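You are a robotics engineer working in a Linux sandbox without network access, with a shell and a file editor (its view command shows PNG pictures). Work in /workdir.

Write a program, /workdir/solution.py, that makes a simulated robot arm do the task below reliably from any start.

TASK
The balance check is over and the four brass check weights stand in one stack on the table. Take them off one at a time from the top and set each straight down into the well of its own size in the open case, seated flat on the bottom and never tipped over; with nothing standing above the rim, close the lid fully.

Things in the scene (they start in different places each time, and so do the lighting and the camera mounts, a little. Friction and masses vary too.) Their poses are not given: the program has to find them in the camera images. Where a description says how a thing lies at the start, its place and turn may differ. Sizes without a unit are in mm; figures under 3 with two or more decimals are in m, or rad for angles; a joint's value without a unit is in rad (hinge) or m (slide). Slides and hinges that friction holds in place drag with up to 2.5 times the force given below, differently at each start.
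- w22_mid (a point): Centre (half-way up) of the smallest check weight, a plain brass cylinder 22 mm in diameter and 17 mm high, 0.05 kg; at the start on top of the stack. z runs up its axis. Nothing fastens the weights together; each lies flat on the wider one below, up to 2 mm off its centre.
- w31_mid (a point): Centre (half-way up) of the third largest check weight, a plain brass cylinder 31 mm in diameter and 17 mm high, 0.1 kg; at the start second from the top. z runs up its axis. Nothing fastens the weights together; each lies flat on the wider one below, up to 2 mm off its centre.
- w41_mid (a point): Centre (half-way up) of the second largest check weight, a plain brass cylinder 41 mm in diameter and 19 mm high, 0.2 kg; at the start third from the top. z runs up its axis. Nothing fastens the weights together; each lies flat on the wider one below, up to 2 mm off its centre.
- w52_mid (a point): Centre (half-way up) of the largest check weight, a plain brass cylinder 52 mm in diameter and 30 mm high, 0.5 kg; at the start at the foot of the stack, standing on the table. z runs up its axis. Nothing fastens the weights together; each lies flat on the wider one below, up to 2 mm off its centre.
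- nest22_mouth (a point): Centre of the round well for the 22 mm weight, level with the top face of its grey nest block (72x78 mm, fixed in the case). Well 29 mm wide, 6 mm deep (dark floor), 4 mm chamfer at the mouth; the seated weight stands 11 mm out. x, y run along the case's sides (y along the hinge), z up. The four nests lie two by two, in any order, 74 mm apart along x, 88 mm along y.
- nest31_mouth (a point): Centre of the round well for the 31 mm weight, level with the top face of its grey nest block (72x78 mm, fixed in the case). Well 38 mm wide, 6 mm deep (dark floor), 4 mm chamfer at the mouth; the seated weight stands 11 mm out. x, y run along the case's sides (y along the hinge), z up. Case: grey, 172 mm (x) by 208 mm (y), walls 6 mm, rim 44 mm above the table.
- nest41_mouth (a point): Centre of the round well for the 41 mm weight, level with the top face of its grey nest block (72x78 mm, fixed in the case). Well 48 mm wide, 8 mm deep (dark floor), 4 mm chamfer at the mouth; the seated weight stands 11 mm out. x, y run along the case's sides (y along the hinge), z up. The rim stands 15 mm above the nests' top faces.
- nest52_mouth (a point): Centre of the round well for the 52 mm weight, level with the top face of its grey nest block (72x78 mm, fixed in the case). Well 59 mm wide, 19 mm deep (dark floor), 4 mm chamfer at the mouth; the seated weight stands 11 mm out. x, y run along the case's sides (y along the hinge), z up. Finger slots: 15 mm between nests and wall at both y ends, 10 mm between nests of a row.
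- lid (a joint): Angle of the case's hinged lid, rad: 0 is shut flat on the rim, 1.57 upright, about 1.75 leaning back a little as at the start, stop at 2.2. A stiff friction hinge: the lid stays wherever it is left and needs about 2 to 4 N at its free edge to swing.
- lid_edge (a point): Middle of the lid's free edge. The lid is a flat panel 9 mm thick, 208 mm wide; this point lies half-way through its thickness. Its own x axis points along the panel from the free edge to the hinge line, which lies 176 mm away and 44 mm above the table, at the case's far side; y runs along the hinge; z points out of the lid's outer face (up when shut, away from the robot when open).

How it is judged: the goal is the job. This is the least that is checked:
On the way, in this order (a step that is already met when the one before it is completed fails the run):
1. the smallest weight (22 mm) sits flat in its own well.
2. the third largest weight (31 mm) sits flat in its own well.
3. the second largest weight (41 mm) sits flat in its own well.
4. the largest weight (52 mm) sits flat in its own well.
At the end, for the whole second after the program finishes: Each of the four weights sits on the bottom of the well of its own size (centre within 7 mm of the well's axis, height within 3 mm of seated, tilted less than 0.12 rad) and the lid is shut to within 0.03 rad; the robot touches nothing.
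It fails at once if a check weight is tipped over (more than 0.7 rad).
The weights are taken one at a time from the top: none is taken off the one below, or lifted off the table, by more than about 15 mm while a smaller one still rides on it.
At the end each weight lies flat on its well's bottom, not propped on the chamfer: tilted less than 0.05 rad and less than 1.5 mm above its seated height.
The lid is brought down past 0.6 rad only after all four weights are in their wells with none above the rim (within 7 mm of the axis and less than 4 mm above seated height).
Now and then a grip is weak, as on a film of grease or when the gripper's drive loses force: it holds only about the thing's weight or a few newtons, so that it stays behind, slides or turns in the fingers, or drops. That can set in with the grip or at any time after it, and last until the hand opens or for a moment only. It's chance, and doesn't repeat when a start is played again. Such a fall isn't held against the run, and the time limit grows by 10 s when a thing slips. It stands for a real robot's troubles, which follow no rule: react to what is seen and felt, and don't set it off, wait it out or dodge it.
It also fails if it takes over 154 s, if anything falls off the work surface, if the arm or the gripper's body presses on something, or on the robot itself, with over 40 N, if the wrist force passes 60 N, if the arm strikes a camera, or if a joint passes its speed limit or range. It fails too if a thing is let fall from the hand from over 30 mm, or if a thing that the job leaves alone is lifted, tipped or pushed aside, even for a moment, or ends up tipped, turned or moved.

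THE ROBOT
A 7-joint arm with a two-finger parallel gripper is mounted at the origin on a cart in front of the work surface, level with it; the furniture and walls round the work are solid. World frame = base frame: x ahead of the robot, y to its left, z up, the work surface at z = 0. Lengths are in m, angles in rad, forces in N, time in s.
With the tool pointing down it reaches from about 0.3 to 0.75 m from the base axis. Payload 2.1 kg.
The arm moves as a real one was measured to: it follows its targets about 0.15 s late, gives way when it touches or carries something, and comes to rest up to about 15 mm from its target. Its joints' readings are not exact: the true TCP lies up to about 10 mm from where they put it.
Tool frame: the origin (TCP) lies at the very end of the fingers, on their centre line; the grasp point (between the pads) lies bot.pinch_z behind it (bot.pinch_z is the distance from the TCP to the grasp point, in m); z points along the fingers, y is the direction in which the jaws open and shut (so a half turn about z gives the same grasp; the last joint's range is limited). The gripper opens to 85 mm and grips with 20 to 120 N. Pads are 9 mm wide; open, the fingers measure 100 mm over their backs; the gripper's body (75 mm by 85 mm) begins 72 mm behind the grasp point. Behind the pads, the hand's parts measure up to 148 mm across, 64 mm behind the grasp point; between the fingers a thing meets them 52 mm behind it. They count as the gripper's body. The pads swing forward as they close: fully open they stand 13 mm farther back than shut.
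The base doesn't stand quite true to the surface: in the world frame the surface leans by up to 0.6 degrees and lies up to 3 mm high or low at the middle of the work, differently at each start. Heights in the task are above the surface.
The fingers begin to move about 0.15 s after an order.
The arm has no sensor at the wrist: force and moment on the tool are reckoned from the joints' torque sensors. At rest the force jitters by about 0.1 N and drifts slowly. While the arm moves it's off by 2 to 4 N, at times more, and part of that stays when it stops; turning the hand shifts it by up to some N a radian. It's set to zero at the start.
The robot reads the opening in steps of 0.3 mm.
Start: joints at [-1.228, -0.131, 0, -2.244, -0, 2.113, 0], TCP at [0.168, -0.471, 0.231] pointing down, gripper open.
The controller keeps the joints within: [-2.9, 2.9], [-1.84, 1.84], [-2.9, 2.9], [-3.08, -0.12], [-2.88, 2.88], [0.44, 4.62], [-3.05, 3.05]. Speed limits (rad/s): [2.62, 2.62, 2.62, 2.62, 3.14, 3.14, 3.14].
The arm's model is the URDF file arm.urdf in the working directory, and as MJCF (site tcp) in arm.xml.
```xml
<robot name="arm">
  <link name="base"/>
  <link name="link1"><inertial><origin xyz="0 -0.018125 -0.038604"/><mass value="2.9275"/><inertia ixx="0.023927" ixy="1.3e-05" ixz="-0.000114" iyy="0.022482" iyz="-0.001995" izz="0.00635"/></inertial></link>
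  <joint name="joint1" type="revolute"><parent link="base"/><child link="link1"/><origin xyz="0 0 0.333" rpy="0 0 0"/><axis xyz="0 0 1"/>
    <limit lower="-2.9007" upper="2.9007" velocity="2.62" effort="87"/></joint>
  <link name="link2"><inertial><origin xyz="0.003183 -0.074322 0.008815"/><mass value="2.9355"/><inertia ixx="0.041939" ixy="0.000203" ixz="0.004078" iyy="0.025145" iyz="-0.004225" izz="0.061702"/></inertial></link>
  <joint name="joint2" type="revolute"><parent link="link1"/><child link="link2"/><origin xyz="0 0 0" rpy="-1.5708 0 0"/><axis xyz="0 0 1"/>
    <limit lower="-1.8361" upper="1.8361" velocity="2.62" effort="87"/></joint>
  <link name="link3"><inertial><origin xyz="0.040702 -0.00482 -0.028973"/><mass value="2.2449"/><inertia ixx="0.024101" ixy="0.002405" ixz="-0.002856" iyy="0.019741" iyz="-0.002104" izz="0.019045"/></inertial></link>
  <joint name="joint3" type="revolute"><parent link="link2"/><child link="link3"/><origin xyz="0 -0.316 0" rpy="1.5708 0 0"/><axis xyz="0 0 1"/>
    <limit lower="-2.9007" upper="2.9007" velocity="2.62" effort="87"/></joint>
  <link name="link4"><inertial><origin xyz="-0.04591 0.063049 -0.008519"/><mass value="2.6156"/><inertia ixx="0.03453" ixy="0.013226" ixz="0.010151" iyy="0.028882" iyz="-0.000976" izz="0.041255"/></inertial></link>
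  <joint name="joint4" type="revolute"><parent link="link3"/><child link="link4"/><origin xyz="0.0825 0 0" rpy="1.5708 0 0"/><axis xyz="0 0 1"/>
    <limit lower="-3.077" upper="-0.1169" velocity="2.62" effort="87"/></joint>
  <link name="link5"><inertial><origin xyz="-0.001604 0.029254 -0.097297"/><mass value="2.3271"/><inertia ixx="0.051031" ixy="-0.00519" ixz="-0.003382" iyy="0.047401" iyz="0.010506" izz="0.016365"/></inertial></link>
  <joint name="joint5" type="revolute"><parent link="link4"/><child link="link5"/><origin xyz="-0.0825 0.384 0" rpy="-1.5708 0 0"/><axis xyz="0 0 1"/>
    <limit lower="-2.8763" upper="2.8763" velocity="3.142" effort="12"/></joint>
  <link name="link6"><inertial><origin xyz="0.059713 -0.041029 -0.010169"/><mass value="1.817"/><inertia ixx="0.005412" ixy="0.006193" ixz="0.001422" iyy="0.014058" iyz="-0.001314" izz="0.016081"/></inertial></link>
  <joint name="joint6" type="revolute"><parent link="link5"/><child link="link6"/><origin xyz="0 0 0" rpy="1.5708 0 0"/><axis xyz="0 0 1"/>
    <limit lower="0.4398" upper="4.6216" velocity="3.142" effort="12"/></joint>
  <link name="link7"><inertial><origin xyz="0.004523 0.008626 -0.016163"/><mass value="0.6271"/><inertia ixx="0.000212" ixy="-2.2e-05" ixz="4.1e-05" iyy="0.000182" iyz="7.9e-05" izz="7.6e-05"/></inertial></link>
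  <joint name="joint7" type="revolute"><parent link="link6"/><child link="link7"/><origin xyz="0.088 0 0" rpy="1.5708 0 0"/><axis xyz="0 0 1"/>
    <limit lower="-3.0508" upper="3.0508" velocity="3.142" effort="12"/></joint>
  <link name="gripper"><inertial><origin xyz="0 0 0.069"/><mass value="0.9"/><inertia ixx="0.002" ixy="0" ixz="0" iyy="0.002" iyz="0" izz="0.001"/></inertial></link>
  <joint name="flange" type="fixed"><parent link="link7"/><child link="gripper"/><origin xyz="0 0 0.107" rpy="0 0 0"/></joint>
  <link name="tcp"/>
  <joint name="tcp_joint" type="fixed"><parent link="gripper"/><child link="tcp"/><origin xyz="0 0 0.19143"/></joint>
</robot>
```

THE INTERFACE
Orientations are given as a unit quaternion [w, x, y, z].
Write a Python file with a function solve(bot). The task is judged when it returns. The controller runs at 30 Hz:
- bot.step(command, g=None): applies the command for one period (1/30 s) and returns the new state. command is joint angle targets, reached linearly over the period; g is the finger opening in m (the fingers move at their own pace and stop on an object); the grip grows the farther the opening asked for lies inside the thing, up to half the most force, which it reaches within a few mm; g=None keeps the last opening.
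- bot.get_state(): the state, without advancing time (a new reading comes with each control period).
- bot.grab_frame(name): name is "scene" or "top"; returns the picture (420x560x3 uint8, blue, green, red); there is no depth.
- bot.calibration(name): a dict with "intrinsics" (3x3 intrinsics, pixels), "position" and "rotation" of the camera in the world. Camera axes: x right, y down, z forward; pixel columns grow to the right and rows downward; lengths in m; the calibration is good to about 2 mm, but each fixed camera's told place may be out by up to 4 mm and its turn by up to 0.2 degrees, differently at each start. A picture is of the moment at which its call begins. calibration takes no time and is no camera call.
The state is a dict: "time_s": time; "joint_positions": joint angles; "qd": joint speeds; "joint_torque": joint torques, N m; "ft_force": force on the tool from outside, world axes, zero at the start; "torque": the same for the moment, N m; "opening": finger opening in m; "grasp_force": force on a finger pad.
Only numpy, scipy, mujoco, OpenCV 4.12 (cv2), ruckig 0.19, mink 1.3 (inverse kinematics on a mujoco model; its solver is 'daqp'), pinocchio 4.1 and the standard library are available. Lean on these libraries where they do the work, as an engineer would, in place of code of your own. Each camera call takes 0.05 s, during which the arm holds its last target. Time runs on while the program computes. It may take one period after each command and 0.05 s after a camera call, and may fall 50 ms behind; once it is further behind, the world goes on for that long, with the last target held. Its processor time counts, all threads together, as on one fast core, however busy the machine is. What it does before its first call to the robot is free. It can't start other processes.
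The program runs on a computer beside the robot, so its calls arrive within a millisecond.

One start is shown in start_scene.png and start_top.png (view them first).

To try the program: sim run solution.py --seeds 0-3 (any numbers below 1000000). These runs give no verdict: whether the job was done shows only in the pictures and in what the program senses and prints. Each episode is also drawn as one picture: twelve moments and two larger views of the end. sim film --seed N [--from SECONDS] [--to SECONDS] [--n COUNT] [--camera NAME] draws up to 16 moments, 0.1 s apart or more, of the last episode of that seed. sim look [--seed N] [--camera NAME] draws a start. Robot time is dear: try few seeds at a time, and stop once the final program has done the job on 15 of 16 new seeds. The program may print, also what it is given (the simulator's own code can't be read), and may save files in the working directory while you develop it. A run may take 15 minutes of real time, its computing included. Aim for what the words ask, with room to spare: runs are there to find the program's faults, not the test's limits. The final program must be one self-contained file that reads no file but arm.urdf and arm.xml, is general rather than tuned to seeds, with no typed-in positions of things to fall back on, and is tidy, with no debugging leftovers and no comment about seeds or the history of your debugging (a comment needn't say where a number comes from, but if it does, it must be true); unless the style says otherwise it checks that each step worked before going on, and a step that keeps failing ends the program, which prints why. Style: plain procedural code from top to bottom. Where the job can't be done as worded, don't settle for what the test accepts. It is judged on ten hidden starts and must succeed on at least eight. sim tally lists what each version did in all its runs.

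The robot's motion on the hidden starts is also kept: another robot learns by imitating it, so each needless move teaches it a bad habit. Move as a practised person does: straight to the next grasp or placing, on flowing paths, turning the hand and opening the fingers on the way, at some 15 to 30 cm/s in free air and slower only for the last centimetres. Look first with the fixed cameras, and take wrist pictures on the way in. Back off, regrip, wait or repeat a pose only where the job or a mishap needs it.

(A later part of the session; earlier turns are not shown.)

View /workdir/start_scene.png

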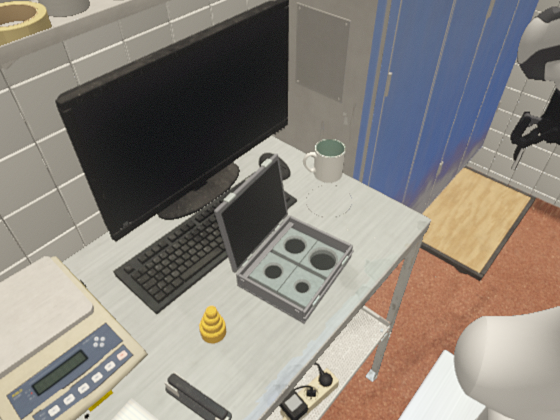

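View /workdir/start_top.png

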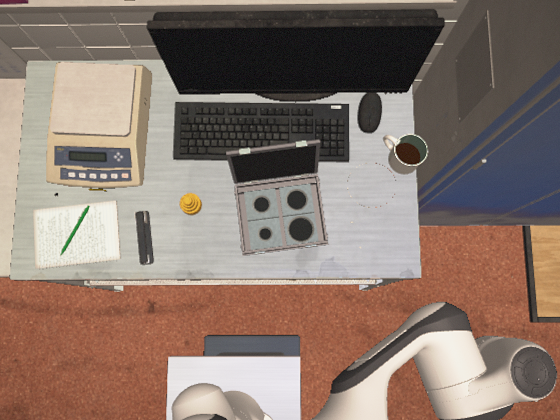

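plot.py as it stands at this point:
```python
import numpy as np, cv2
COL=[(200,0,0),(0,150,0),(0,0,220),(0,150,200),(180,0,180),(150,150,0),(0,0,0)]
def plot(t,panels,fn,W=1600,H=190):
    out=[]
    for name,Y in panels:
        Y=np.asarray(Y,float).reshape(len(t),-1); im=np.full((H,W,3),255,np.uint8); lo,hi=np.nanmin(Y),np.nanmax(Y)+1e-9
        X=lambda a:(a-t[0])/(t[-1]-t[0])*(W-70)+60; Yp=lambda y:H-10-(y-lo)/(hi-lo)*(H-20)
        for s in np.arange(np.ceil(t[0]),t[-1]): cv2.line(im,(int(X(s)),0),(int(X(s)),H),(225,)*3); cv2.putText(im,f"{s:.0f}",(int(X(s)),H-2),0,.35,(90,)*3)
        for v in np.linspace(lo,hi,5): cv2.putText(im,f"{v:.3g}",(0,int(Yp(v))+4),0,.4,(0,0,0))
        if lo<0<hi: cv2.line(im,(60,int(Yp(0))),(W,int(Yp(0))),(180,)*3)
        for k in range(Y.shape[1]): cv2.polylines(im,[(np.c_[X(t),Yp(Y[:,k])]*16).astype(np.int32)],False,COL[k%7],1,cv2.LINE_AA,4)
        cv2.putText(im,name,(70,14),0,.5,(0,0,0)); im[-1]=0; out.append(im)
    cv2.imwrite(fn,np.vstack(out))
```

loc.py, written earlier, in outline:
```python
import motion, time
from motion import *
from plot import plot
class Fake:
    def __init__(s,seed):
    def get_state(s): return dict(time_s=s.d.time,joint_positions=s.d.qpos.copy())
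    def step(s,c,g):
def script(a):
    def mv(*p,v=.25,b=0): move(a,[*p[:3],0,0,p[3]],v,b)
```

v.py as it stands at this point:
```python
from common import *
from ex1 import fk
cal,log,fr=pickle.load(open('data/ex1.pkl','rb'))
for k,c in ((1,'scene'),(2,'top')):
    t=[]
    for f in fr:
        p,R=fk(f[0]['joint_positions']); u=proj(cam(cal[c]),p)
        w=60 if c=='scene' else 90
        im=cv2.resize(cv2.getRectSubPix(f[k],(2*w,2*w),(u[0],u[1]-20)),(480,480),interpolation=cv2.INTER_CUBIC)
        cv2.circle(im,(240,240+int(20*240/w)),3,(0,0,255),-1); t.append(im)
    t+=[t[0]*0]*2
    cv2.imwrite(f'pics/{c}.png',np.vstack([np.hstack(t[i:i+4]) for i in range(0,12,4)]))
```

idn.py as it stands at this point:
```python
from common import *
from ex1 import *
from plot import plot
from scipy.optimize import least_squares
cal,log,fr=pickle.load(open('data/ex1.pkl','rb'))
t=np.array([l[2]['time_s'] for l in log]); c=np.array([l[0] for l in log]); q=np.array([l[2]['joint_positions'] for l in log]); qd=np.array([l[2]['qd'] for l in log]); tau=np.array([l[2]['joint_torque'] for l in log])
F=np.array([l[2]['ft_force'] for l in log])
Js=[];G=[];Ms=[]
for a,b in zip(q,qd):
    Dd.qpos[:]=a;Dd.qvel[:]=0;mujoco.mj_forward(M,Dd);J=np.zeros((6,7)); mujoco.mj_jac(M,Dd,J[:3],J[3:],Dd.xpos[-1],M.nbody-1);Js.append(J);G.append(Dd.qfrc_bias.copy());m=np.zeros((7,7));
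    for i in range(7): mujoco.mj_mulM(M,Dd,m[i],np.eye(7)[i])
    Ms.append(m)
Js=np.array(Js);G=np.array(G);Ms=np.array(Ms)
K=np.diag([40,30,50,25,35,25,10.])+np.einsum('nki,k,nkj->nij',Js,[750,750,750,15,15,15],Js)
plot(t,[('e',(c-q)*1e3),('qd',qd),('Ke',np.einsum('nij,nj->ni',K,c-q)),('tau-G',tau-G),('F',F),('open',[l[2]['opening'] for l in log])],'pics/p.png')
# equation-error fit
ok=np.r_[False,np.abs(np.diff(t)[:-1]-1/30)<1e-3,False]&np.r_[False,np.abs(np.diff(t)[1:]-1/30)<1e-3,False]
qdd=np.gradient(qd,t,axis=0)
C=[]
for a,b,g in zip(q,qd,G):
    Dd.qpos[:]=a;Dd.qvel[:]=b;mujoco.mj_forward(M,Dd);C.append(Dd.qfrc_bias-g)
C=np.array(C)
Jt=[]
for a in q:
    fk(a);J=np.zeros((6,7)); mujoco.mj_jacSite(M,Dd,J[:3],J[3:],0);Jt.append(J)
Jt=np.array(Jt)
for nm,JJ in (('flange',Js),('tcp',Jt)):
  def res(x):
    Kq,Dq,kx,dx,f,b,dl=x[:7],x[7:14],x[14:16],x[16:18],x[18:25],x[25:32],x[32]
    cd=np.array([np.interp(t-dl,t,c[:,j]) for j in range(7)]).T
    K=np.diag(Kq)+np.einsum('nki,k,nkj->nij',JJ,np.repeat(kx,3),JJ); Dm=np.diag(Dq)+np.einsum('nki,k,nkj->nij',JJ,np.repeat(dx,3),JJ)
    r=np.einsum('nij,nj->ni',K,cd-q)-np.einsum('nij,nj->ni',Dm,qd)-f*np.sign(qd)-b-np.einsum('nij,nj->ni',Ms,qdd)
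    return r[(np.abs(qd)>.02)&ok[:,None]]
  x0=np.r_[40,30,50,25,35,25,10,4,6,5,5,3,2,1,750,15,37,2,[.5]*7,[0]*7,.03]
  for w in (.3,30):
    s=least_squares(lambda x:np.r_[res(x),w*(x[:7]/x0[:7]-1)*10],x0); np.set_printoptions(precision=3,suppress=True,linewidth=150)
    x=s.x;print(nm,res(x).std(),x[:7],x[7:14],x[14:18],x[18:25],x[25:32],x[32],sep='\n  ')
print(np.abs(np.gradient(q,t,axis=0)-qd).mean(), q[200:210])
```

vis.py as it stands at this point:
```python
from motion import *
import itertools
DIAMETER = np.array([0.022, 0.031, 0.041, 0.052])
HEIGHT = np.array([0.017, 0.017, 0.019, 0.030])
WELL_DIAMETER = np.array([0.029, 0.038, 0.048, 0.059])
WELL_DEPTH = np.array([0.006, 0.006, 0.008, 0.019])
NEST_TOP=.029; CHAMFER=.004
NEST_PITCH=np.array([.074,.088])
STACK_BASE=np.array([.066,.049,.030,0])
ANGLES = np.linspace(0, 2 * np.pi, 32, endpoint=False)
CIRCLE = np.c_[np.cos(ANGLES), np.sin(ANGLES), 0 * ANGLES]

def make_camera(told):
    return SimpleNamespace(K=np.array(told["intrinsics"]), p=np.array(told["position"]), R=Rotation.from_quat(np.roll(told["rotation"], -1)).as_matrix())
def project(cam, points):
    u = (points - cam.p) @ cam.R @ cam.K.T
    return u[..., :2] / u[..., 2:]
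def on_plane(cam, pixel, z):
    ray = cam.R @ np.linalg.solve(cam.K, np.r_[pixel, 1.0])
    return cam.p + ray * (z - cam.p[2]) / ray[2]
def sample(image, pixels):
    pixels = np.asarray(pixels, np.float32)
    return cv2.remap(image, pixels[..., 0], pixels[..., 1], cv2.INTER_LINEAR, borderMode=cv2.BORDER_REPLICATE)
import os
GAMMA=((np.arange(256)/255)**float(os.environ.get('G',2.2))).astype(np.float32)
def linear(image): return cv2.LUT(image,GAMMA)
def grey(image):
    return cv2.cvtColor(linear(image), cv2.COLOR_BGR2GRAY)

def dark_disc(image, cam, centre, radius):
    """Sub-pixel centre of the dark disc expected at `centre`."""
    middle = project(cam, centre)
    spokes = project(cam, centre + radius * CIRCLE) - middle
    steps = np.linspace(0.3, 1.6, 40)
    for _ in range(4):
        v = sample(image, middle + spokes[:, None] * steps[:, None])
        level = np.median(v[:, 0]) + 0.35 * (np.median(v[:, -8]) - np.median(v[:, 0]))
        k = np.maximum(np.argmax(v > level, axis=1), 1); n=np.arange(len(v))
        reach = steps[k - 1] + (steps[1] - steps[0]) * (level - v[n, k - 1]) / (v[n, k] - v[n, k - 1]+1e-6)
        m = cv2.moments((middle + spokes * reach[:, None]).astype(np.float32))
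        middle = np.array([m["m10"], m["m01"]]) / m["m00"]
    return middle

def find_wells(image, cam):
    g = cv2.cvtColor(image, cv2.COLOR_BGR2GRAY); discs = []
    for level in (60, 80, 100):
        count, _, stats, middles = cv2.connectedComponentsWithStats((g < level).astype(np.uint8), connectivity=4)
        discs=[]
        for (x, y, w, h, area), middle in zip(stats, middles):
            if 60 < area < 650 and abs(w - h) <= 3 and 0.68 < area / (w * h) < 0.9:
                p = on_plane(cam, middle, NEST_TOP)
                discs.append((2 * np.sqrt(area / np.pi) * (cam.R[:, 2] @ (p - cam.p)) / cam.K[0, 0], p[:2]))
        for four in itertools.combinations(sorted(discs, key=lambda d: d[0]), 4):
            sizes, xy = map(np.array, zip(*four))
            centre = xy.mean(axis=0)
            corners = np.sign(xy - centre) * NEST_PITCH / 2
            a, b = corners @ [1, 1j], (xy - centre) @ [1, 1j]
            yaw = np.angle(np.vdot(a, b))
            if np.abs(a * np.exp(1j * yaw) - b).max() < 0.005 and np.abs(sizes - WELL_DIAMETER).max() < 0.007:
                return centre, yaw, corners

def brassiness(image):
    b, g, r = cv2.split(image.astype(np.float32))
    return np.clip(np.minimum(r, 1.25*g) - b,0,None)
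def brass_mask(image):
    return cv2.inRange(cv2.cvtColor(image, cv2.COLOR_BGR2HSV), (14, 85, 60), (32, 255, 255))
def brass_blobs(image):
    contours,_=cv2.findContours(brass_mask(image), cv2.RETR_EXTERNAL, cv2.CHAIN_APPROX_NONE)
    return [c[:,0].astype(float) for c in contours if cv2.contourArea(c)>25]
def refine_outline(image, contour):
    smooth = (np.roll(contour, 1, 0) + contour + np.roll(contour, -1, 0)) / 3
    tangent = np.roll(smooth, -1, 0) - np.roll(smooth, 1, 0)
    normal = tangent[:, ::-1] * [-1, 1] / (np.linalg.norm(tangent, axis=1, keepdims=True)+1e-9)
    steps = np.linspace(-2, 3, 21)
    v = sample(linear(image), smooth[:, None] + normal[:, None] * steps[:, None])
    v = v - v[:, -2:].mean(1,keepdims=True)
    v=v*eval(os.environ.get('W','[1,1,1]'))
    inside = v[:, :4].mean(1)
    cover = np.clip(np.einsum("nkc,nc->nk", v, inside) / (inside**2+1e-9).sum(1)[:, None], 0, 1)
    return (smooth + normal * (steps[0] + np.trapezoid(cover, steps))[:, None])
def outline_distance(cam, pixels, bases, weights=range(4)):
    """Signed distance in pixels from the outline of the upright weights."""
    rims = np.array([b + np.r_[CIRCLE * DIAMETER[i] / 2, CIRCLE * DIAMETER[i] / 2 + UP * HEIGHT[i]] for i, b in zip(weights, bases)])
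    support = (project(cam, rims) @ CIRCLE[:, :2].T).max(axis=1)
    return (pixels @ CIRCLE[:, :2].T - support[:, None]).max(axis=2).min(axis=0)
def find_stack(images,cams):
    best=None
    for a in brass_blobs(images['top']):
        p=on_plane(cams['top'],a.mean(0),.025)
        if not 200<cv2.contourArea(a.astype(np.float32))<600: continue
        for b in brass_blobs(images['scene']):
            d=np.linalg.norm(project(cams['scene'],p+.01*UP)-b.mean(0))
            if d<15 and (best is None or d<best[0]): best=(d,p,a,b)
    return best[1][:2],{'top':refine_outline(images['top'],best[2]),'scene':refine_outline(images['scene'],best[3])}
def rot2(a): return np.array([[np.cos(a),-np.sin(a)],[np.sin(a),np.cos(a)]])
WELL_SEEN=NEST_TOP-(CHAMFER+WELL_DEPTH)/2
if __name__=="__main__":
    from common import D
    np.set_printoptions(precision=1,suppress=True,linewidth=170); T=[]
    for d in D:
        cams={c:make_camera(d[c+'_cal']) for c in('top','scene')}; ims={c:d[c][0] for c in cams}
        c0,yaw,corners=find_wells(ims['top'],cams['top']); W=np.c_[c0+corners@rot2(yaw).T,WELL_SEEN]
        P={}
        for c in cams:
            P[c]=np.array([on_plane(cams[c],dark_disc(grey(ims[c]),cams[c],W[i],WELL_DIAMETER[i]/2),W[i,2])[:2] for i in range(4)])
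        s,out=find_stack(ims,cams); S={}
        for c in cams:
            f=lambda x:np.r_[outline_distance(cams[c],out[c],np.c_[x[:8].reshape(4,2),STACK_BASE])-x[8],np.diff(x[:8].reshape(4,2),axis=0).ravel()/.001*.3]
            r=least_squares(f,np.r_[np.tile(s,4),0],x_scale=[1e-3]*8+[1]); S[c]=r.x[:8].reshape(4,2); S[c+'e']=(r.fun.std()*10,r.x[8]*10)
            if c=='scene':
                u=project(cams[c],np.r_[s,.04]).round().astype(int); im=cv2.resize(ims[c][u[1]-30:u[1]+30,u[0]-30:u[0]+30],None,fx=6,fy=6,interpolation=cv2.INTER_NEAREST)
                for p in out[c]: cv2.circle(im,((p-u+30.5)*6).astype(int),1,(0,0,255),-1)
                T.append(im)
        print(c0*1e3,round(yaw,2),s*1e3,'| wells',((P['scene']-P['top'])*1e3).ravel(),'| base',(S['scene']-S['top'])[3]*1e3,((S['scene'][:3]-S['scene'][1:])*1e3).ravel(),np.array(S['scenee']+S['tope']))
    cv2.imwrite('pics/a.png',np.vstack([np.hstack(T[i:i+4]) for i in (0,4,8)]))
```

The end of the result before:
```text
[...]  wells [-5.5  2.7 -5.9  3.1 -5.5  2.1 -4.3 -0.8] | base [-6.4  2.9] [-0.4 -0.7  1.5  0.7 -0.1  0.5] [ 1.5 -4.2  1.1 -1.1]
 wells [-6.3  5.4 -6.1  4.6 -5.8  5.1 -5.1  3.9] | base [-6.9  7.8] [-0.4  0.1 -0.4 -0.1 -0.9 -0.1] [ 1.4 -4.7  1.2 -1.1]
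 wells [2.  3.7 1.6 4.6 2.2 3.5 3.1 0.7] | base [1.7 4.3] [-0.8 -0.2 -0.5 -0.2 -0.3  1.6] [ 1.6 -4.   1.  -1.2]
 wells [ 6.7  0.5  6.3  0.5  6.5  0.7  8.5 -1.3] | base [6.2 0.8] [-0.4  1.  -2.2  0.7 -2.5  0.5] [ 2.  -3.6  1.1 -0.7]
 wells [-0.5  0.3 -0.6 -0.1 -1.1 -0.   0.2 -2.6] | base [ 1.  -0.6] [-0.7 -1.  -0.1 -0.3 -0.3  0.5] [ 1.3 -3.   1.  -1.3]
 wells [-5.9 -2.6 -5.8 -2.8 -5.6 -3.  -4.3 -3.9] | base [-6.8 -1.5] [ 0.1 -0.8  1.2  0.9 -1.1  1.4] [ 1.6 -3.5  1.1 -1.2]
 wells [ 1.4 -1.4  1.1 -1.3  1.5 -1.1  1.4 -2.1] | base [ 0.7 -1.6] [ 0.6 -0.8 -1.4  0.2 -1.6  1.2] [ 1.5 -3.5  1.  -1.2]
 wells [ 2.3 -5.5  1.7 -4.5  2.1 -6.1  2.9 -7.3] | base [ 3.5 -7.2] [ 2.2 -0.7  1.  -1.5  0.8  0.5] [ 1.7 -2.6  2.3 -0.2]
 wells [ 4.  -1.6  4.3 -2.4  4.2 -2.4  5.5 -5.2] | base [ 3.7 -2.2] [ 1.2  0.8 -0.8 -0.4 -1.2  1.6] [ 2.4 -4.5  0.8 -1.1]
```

```bash
cd /workdir; cat > ex2_body.py <<'E'
import pickle
def solve(bot):
    cal={c:bot.calibration(c) for c in("scene","top")}; cams={c:make_camera(cal[c]) for c in cal}
    ims={c:bot.grab_frame(c) for c in cams}; fr=[]
    c0,yaw,corners=find_wells(ims['top'],cams['top']); s,out=find_stack(ims,cams)
    a=start_arm(bot)
    def snap(c,tag): st=a.state; fr.append((c,tag,st,bot.grab_frame(c))); a.state=bot.get_state()
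    a.opening=.05
    side=np.sign(s[1]-c0[1])
    end=begin_stroke(a,[*s,.125,0,0,yaw],.25);k=0
    while a.state['time_s']<end+.2:
        tick(a);k+=1
        if k%4==0: snap(('scene','top')[k//4%2],'way')
    hold(a,.3); snap('scene','hover');snap('top','hover')
    spot=np.r_[s[0]-.06,s[1]+side*.07] if side<0 else np.r_[s[0]-.09,s[1]]
    for y in (-1.6,-1.2,-.8,-.4,0,.4,1.0):
        move(a,[*spot,.11,0,0,y],.25); hold(a,.3); snap('scene','yaw');snap('top','yaw')
    a.opening=0
    move(a,[*spot,.025,0,0,-1.57],.15); hold(a,.3)
    a.integrate=False; f0=a.state['ft_force'][2]; end=begin_stroke(a,[*spot,-.025,0,0,-1.57],.015)
    while a.state['time_s']<end and a.state['ft_force'][2]-f0<7: tick(a)
    a.goal=planned_pose(a,a.state['time_s']); a.strokes=[]; hold(a,.3); print('touch',tool_pose(a.state['joint_positions'])[0],a.state['ft_force']); snap('scene','touch');snap('top','touch')
    pickle.dump((cal,ims,a.log,fr),open(f"data/e2_{int(cal['top']['position'][0]*1e7)}.pkl","wb"))
E
(cat motion.py; sed -n '2,/^if __name__/p' vis.py | head -n -1; cat ex2_body.py) > ex2.py; sim run ex2.py --seeds 0-2; cat > v.py <<'E'
from vis import *
import pickle,glob
from plot import plot
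from loc import errs
f=sorted(glob.glob('data/e2_*'))
cal,ims,log,fr=pickle.load(open(f[0],'rb'))
E=errs(SimpleNamespace(log=log)); log=log[1:]
plot(np.array([l[0] for l in log]),[('ep',E[:,:3]),('er',E[:,3:]),('trim',[l[5] for l in log]),('qd',[l[4]['qd'] for l in log]),('F',[l[4]['ft_force'] for l in log]),('c-q',[l[2]-l[1] for l in log])],'pics/p.png')
t=[]
for c,tag,st,im in [x for x in fr if x[0]=='scene'][-16:]:
    p,R=tool_pose(st['joint_positions']); u=project(make_camera(cal[c]),p).round().astype(int)
    t.append(cv2.resize(cv2.getRectSubPix(im,(71,71),(float(u[0]),float(u[1]-15))),(480,480),interpolation=cv2.INTER_CUBIC))
cv2.imwrite(f'pics/a.png',np.vstack([np.hstack(t[i:i+4]) for i in range(0,16,4)]))
E
python v.py
```

View /workdir/pics/a.png

View /workdir/pics/p.png

```text
seed 0: ran (20.27 s, 0.05 s of it while the program computed)
  peaks (forces smoothed over 0.04 s; joint_speed as a share of its limit): {'wrist_N': 5.5, 'joint_speed': 0.38}
  printed:
    touch [ 0.48322317 -0.22641098  0.007698  ] [-0.75302467  0.1804097   5.22751775]
seed 1: ran (21.05 s)
  peaks (forces smoothed over 0.04 s; joint_speed as a share of its limit): {'wrist_N': 6.16, 'joint_speed': 0.4}
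  printed:
    touch [ 0.47522943 -0.03202035  0.0050865 ] [-1.78523724 -0.72065655  5.65126375]
seed 2: ran (20.32 s)
  peaks (forces smoothed over 0.04 s; joint_speed as a share of its limit): {'wrist_N': 7.33, 'joint_speed': 0.38}
  printed:
    touch [ 0.45823328 -0.33930726  0.00377816] [-1.1743939   1.99814631  8.62750027]
seed 0 drawn, picture: /workdir/pics/film_16_0.png
seed 1 drawn, picture: /workdir/pics/film_16_1.png
seed 2 drawn, picture: /workdir/pics/film_16_2.png
3 run
Traceback (most recent call last):
  File "/workdir/v.py", line 13, in <module>
    cv2.imwrite(f'pics/a.png',np.vstack([np.hstack(t[i:i+4]) for i in range(0,16,4)]))
                              ~~~~~~~~~^^^^^^^^^^^^^^^^^^^^^^^^^^^^^^^^^^^^^^^^^^^^^^
ValueError: all the input array dimensions except for the concatenation axis must match exactly, but along dimension 1, the array at index 0 has size 1920 and the array at index 3 has size 1440
```

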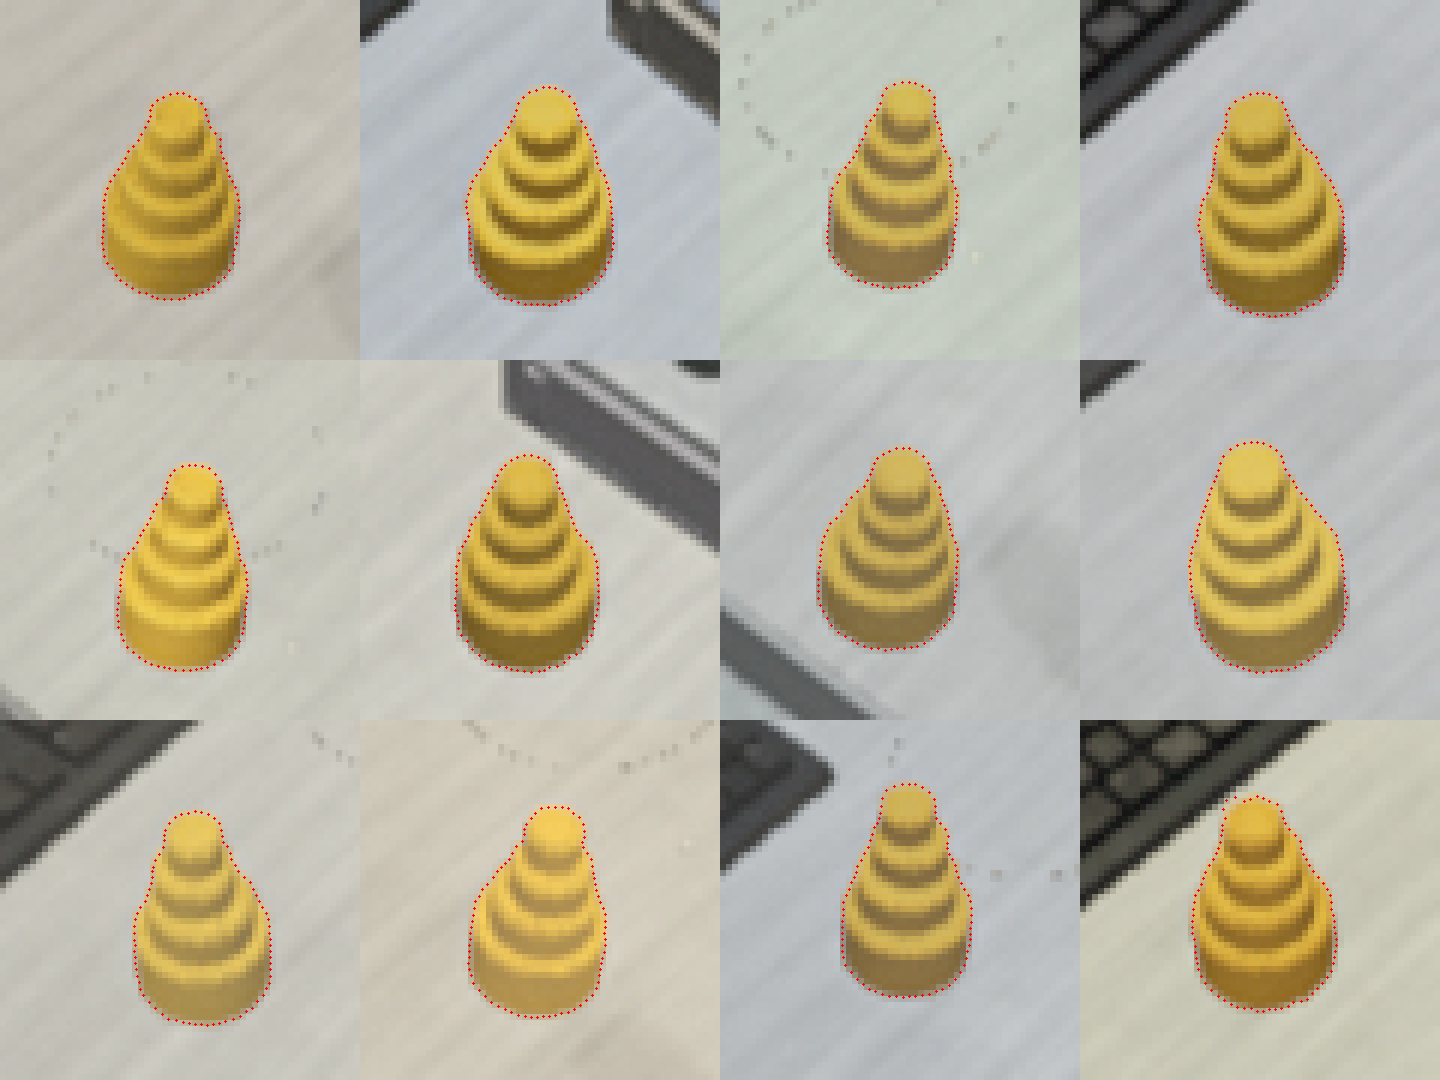

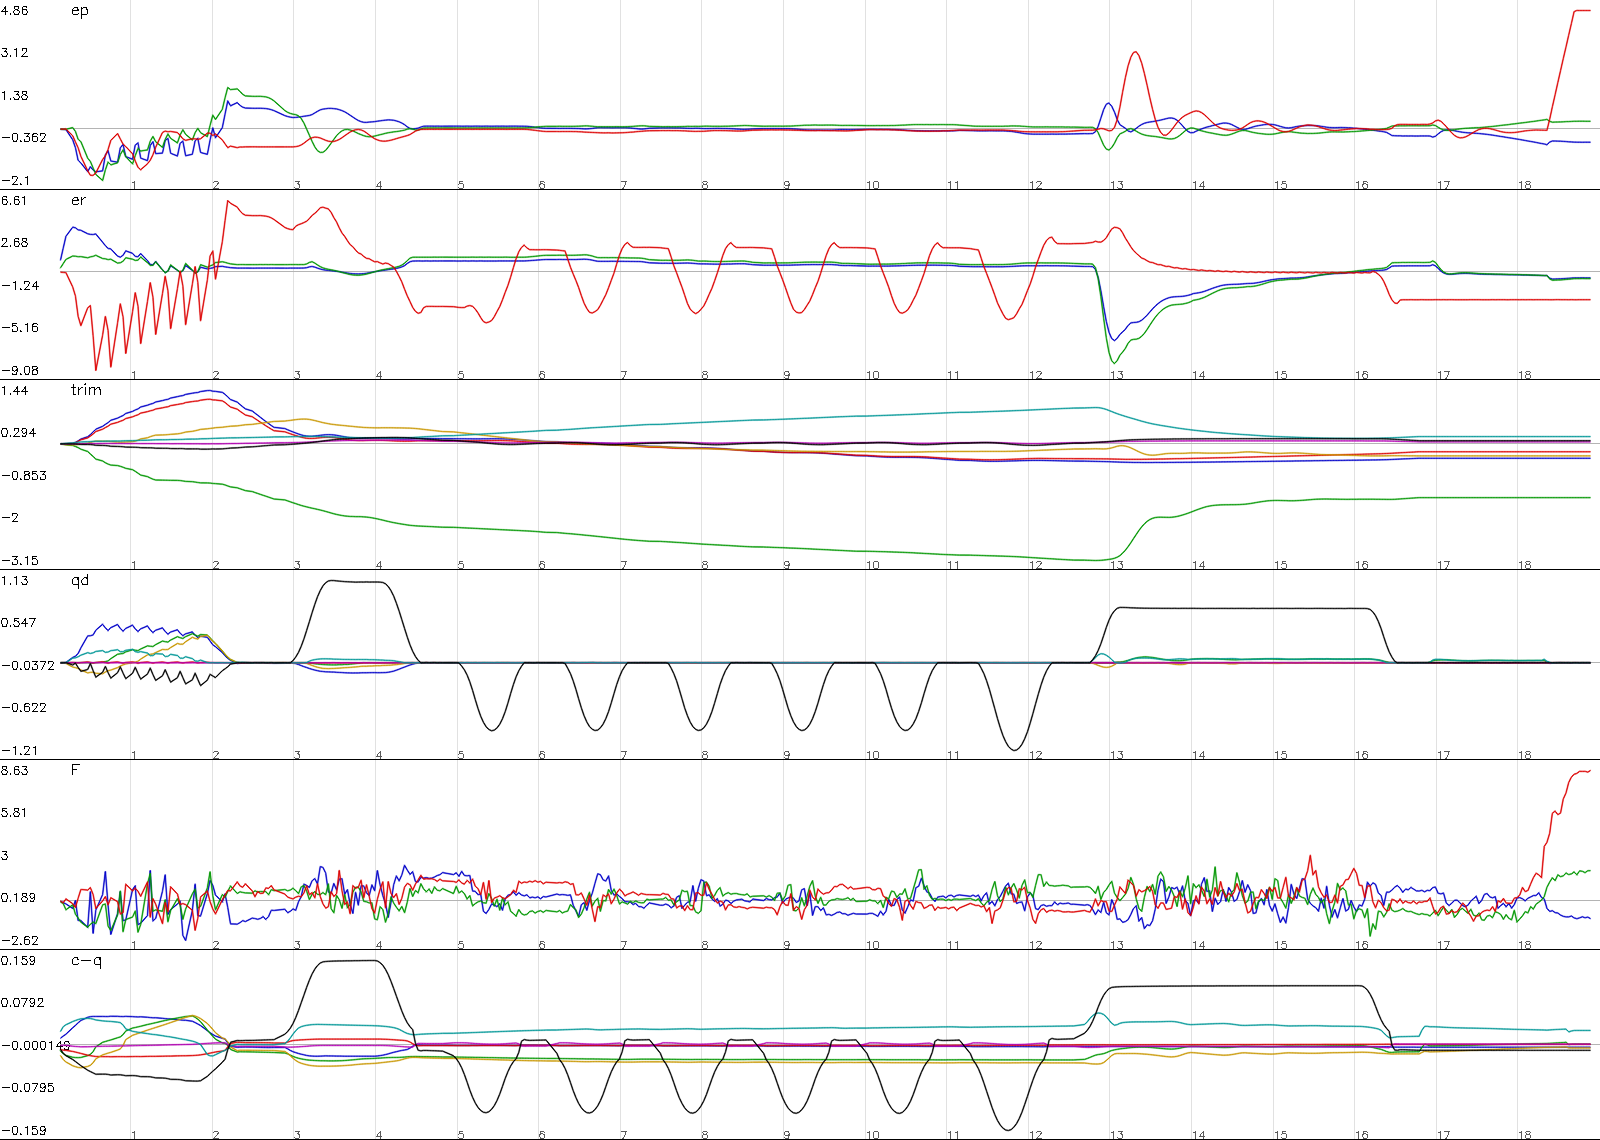

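```bash
cd /workdir; cat > v.py <<'E'
from vis import *
import pickle,glob
f=sorted(glob.glob('data/e2_*'))
cal,ims,log,fr=pickle.load(open(f[0],'rb'))
t=[]
for k in (0,2):
  cal,ims,log,fr=pickle.load(open(f[k],'rb'))
  S=[x for x in fr if x[0]=='scene']
  for c,tag,st,im in (S[-12:] if k==0 else S[-12:-8]):
    p,R=tool_pose(st['joint_positions']); u=project(make_camera(cal[c]),p).round().astype(int)
    t.append(cv2.resize(cv2.getRectSubPix(im,(71,71),(float(u[0]),float(u[1]-15))),(480,480),interpolation=cv2.INTER_CUBIC))
cv2.imwrite(f'pics/a.png',np.vstack([np.hstack(t[i:i+4]) for i in range(0,16,4)]))
t=[]
for k in range(3):
  cal,ims,log,fr=pickle.load(open(f[k],'rb'))
  for cc in ('scene','top'):
   for c,tag,st,im in [x for x in fr if x[0]==cc and x[1] in('way','hover')][-7::2]:
    p,R=tool_pose(st['joint_positions']); u=project(make_camera(cal[c]),p-R[:,2]*.38).round().astype(int)
    t.append(cv2.resize(cv2.getRectSubPix(im,(101,101),(float(u[0]),float(u[1]))),(300,300),interpolation=cv2.INTER_CUBIC))
cv2.imwrite(f'pics/b.png',np.vstack([np.hstack(t[i:i+4]) for i in range(0,24,4)]))
E
python v.py
```

View /workdir/pics/a.png

View /workdir/pics/b.png

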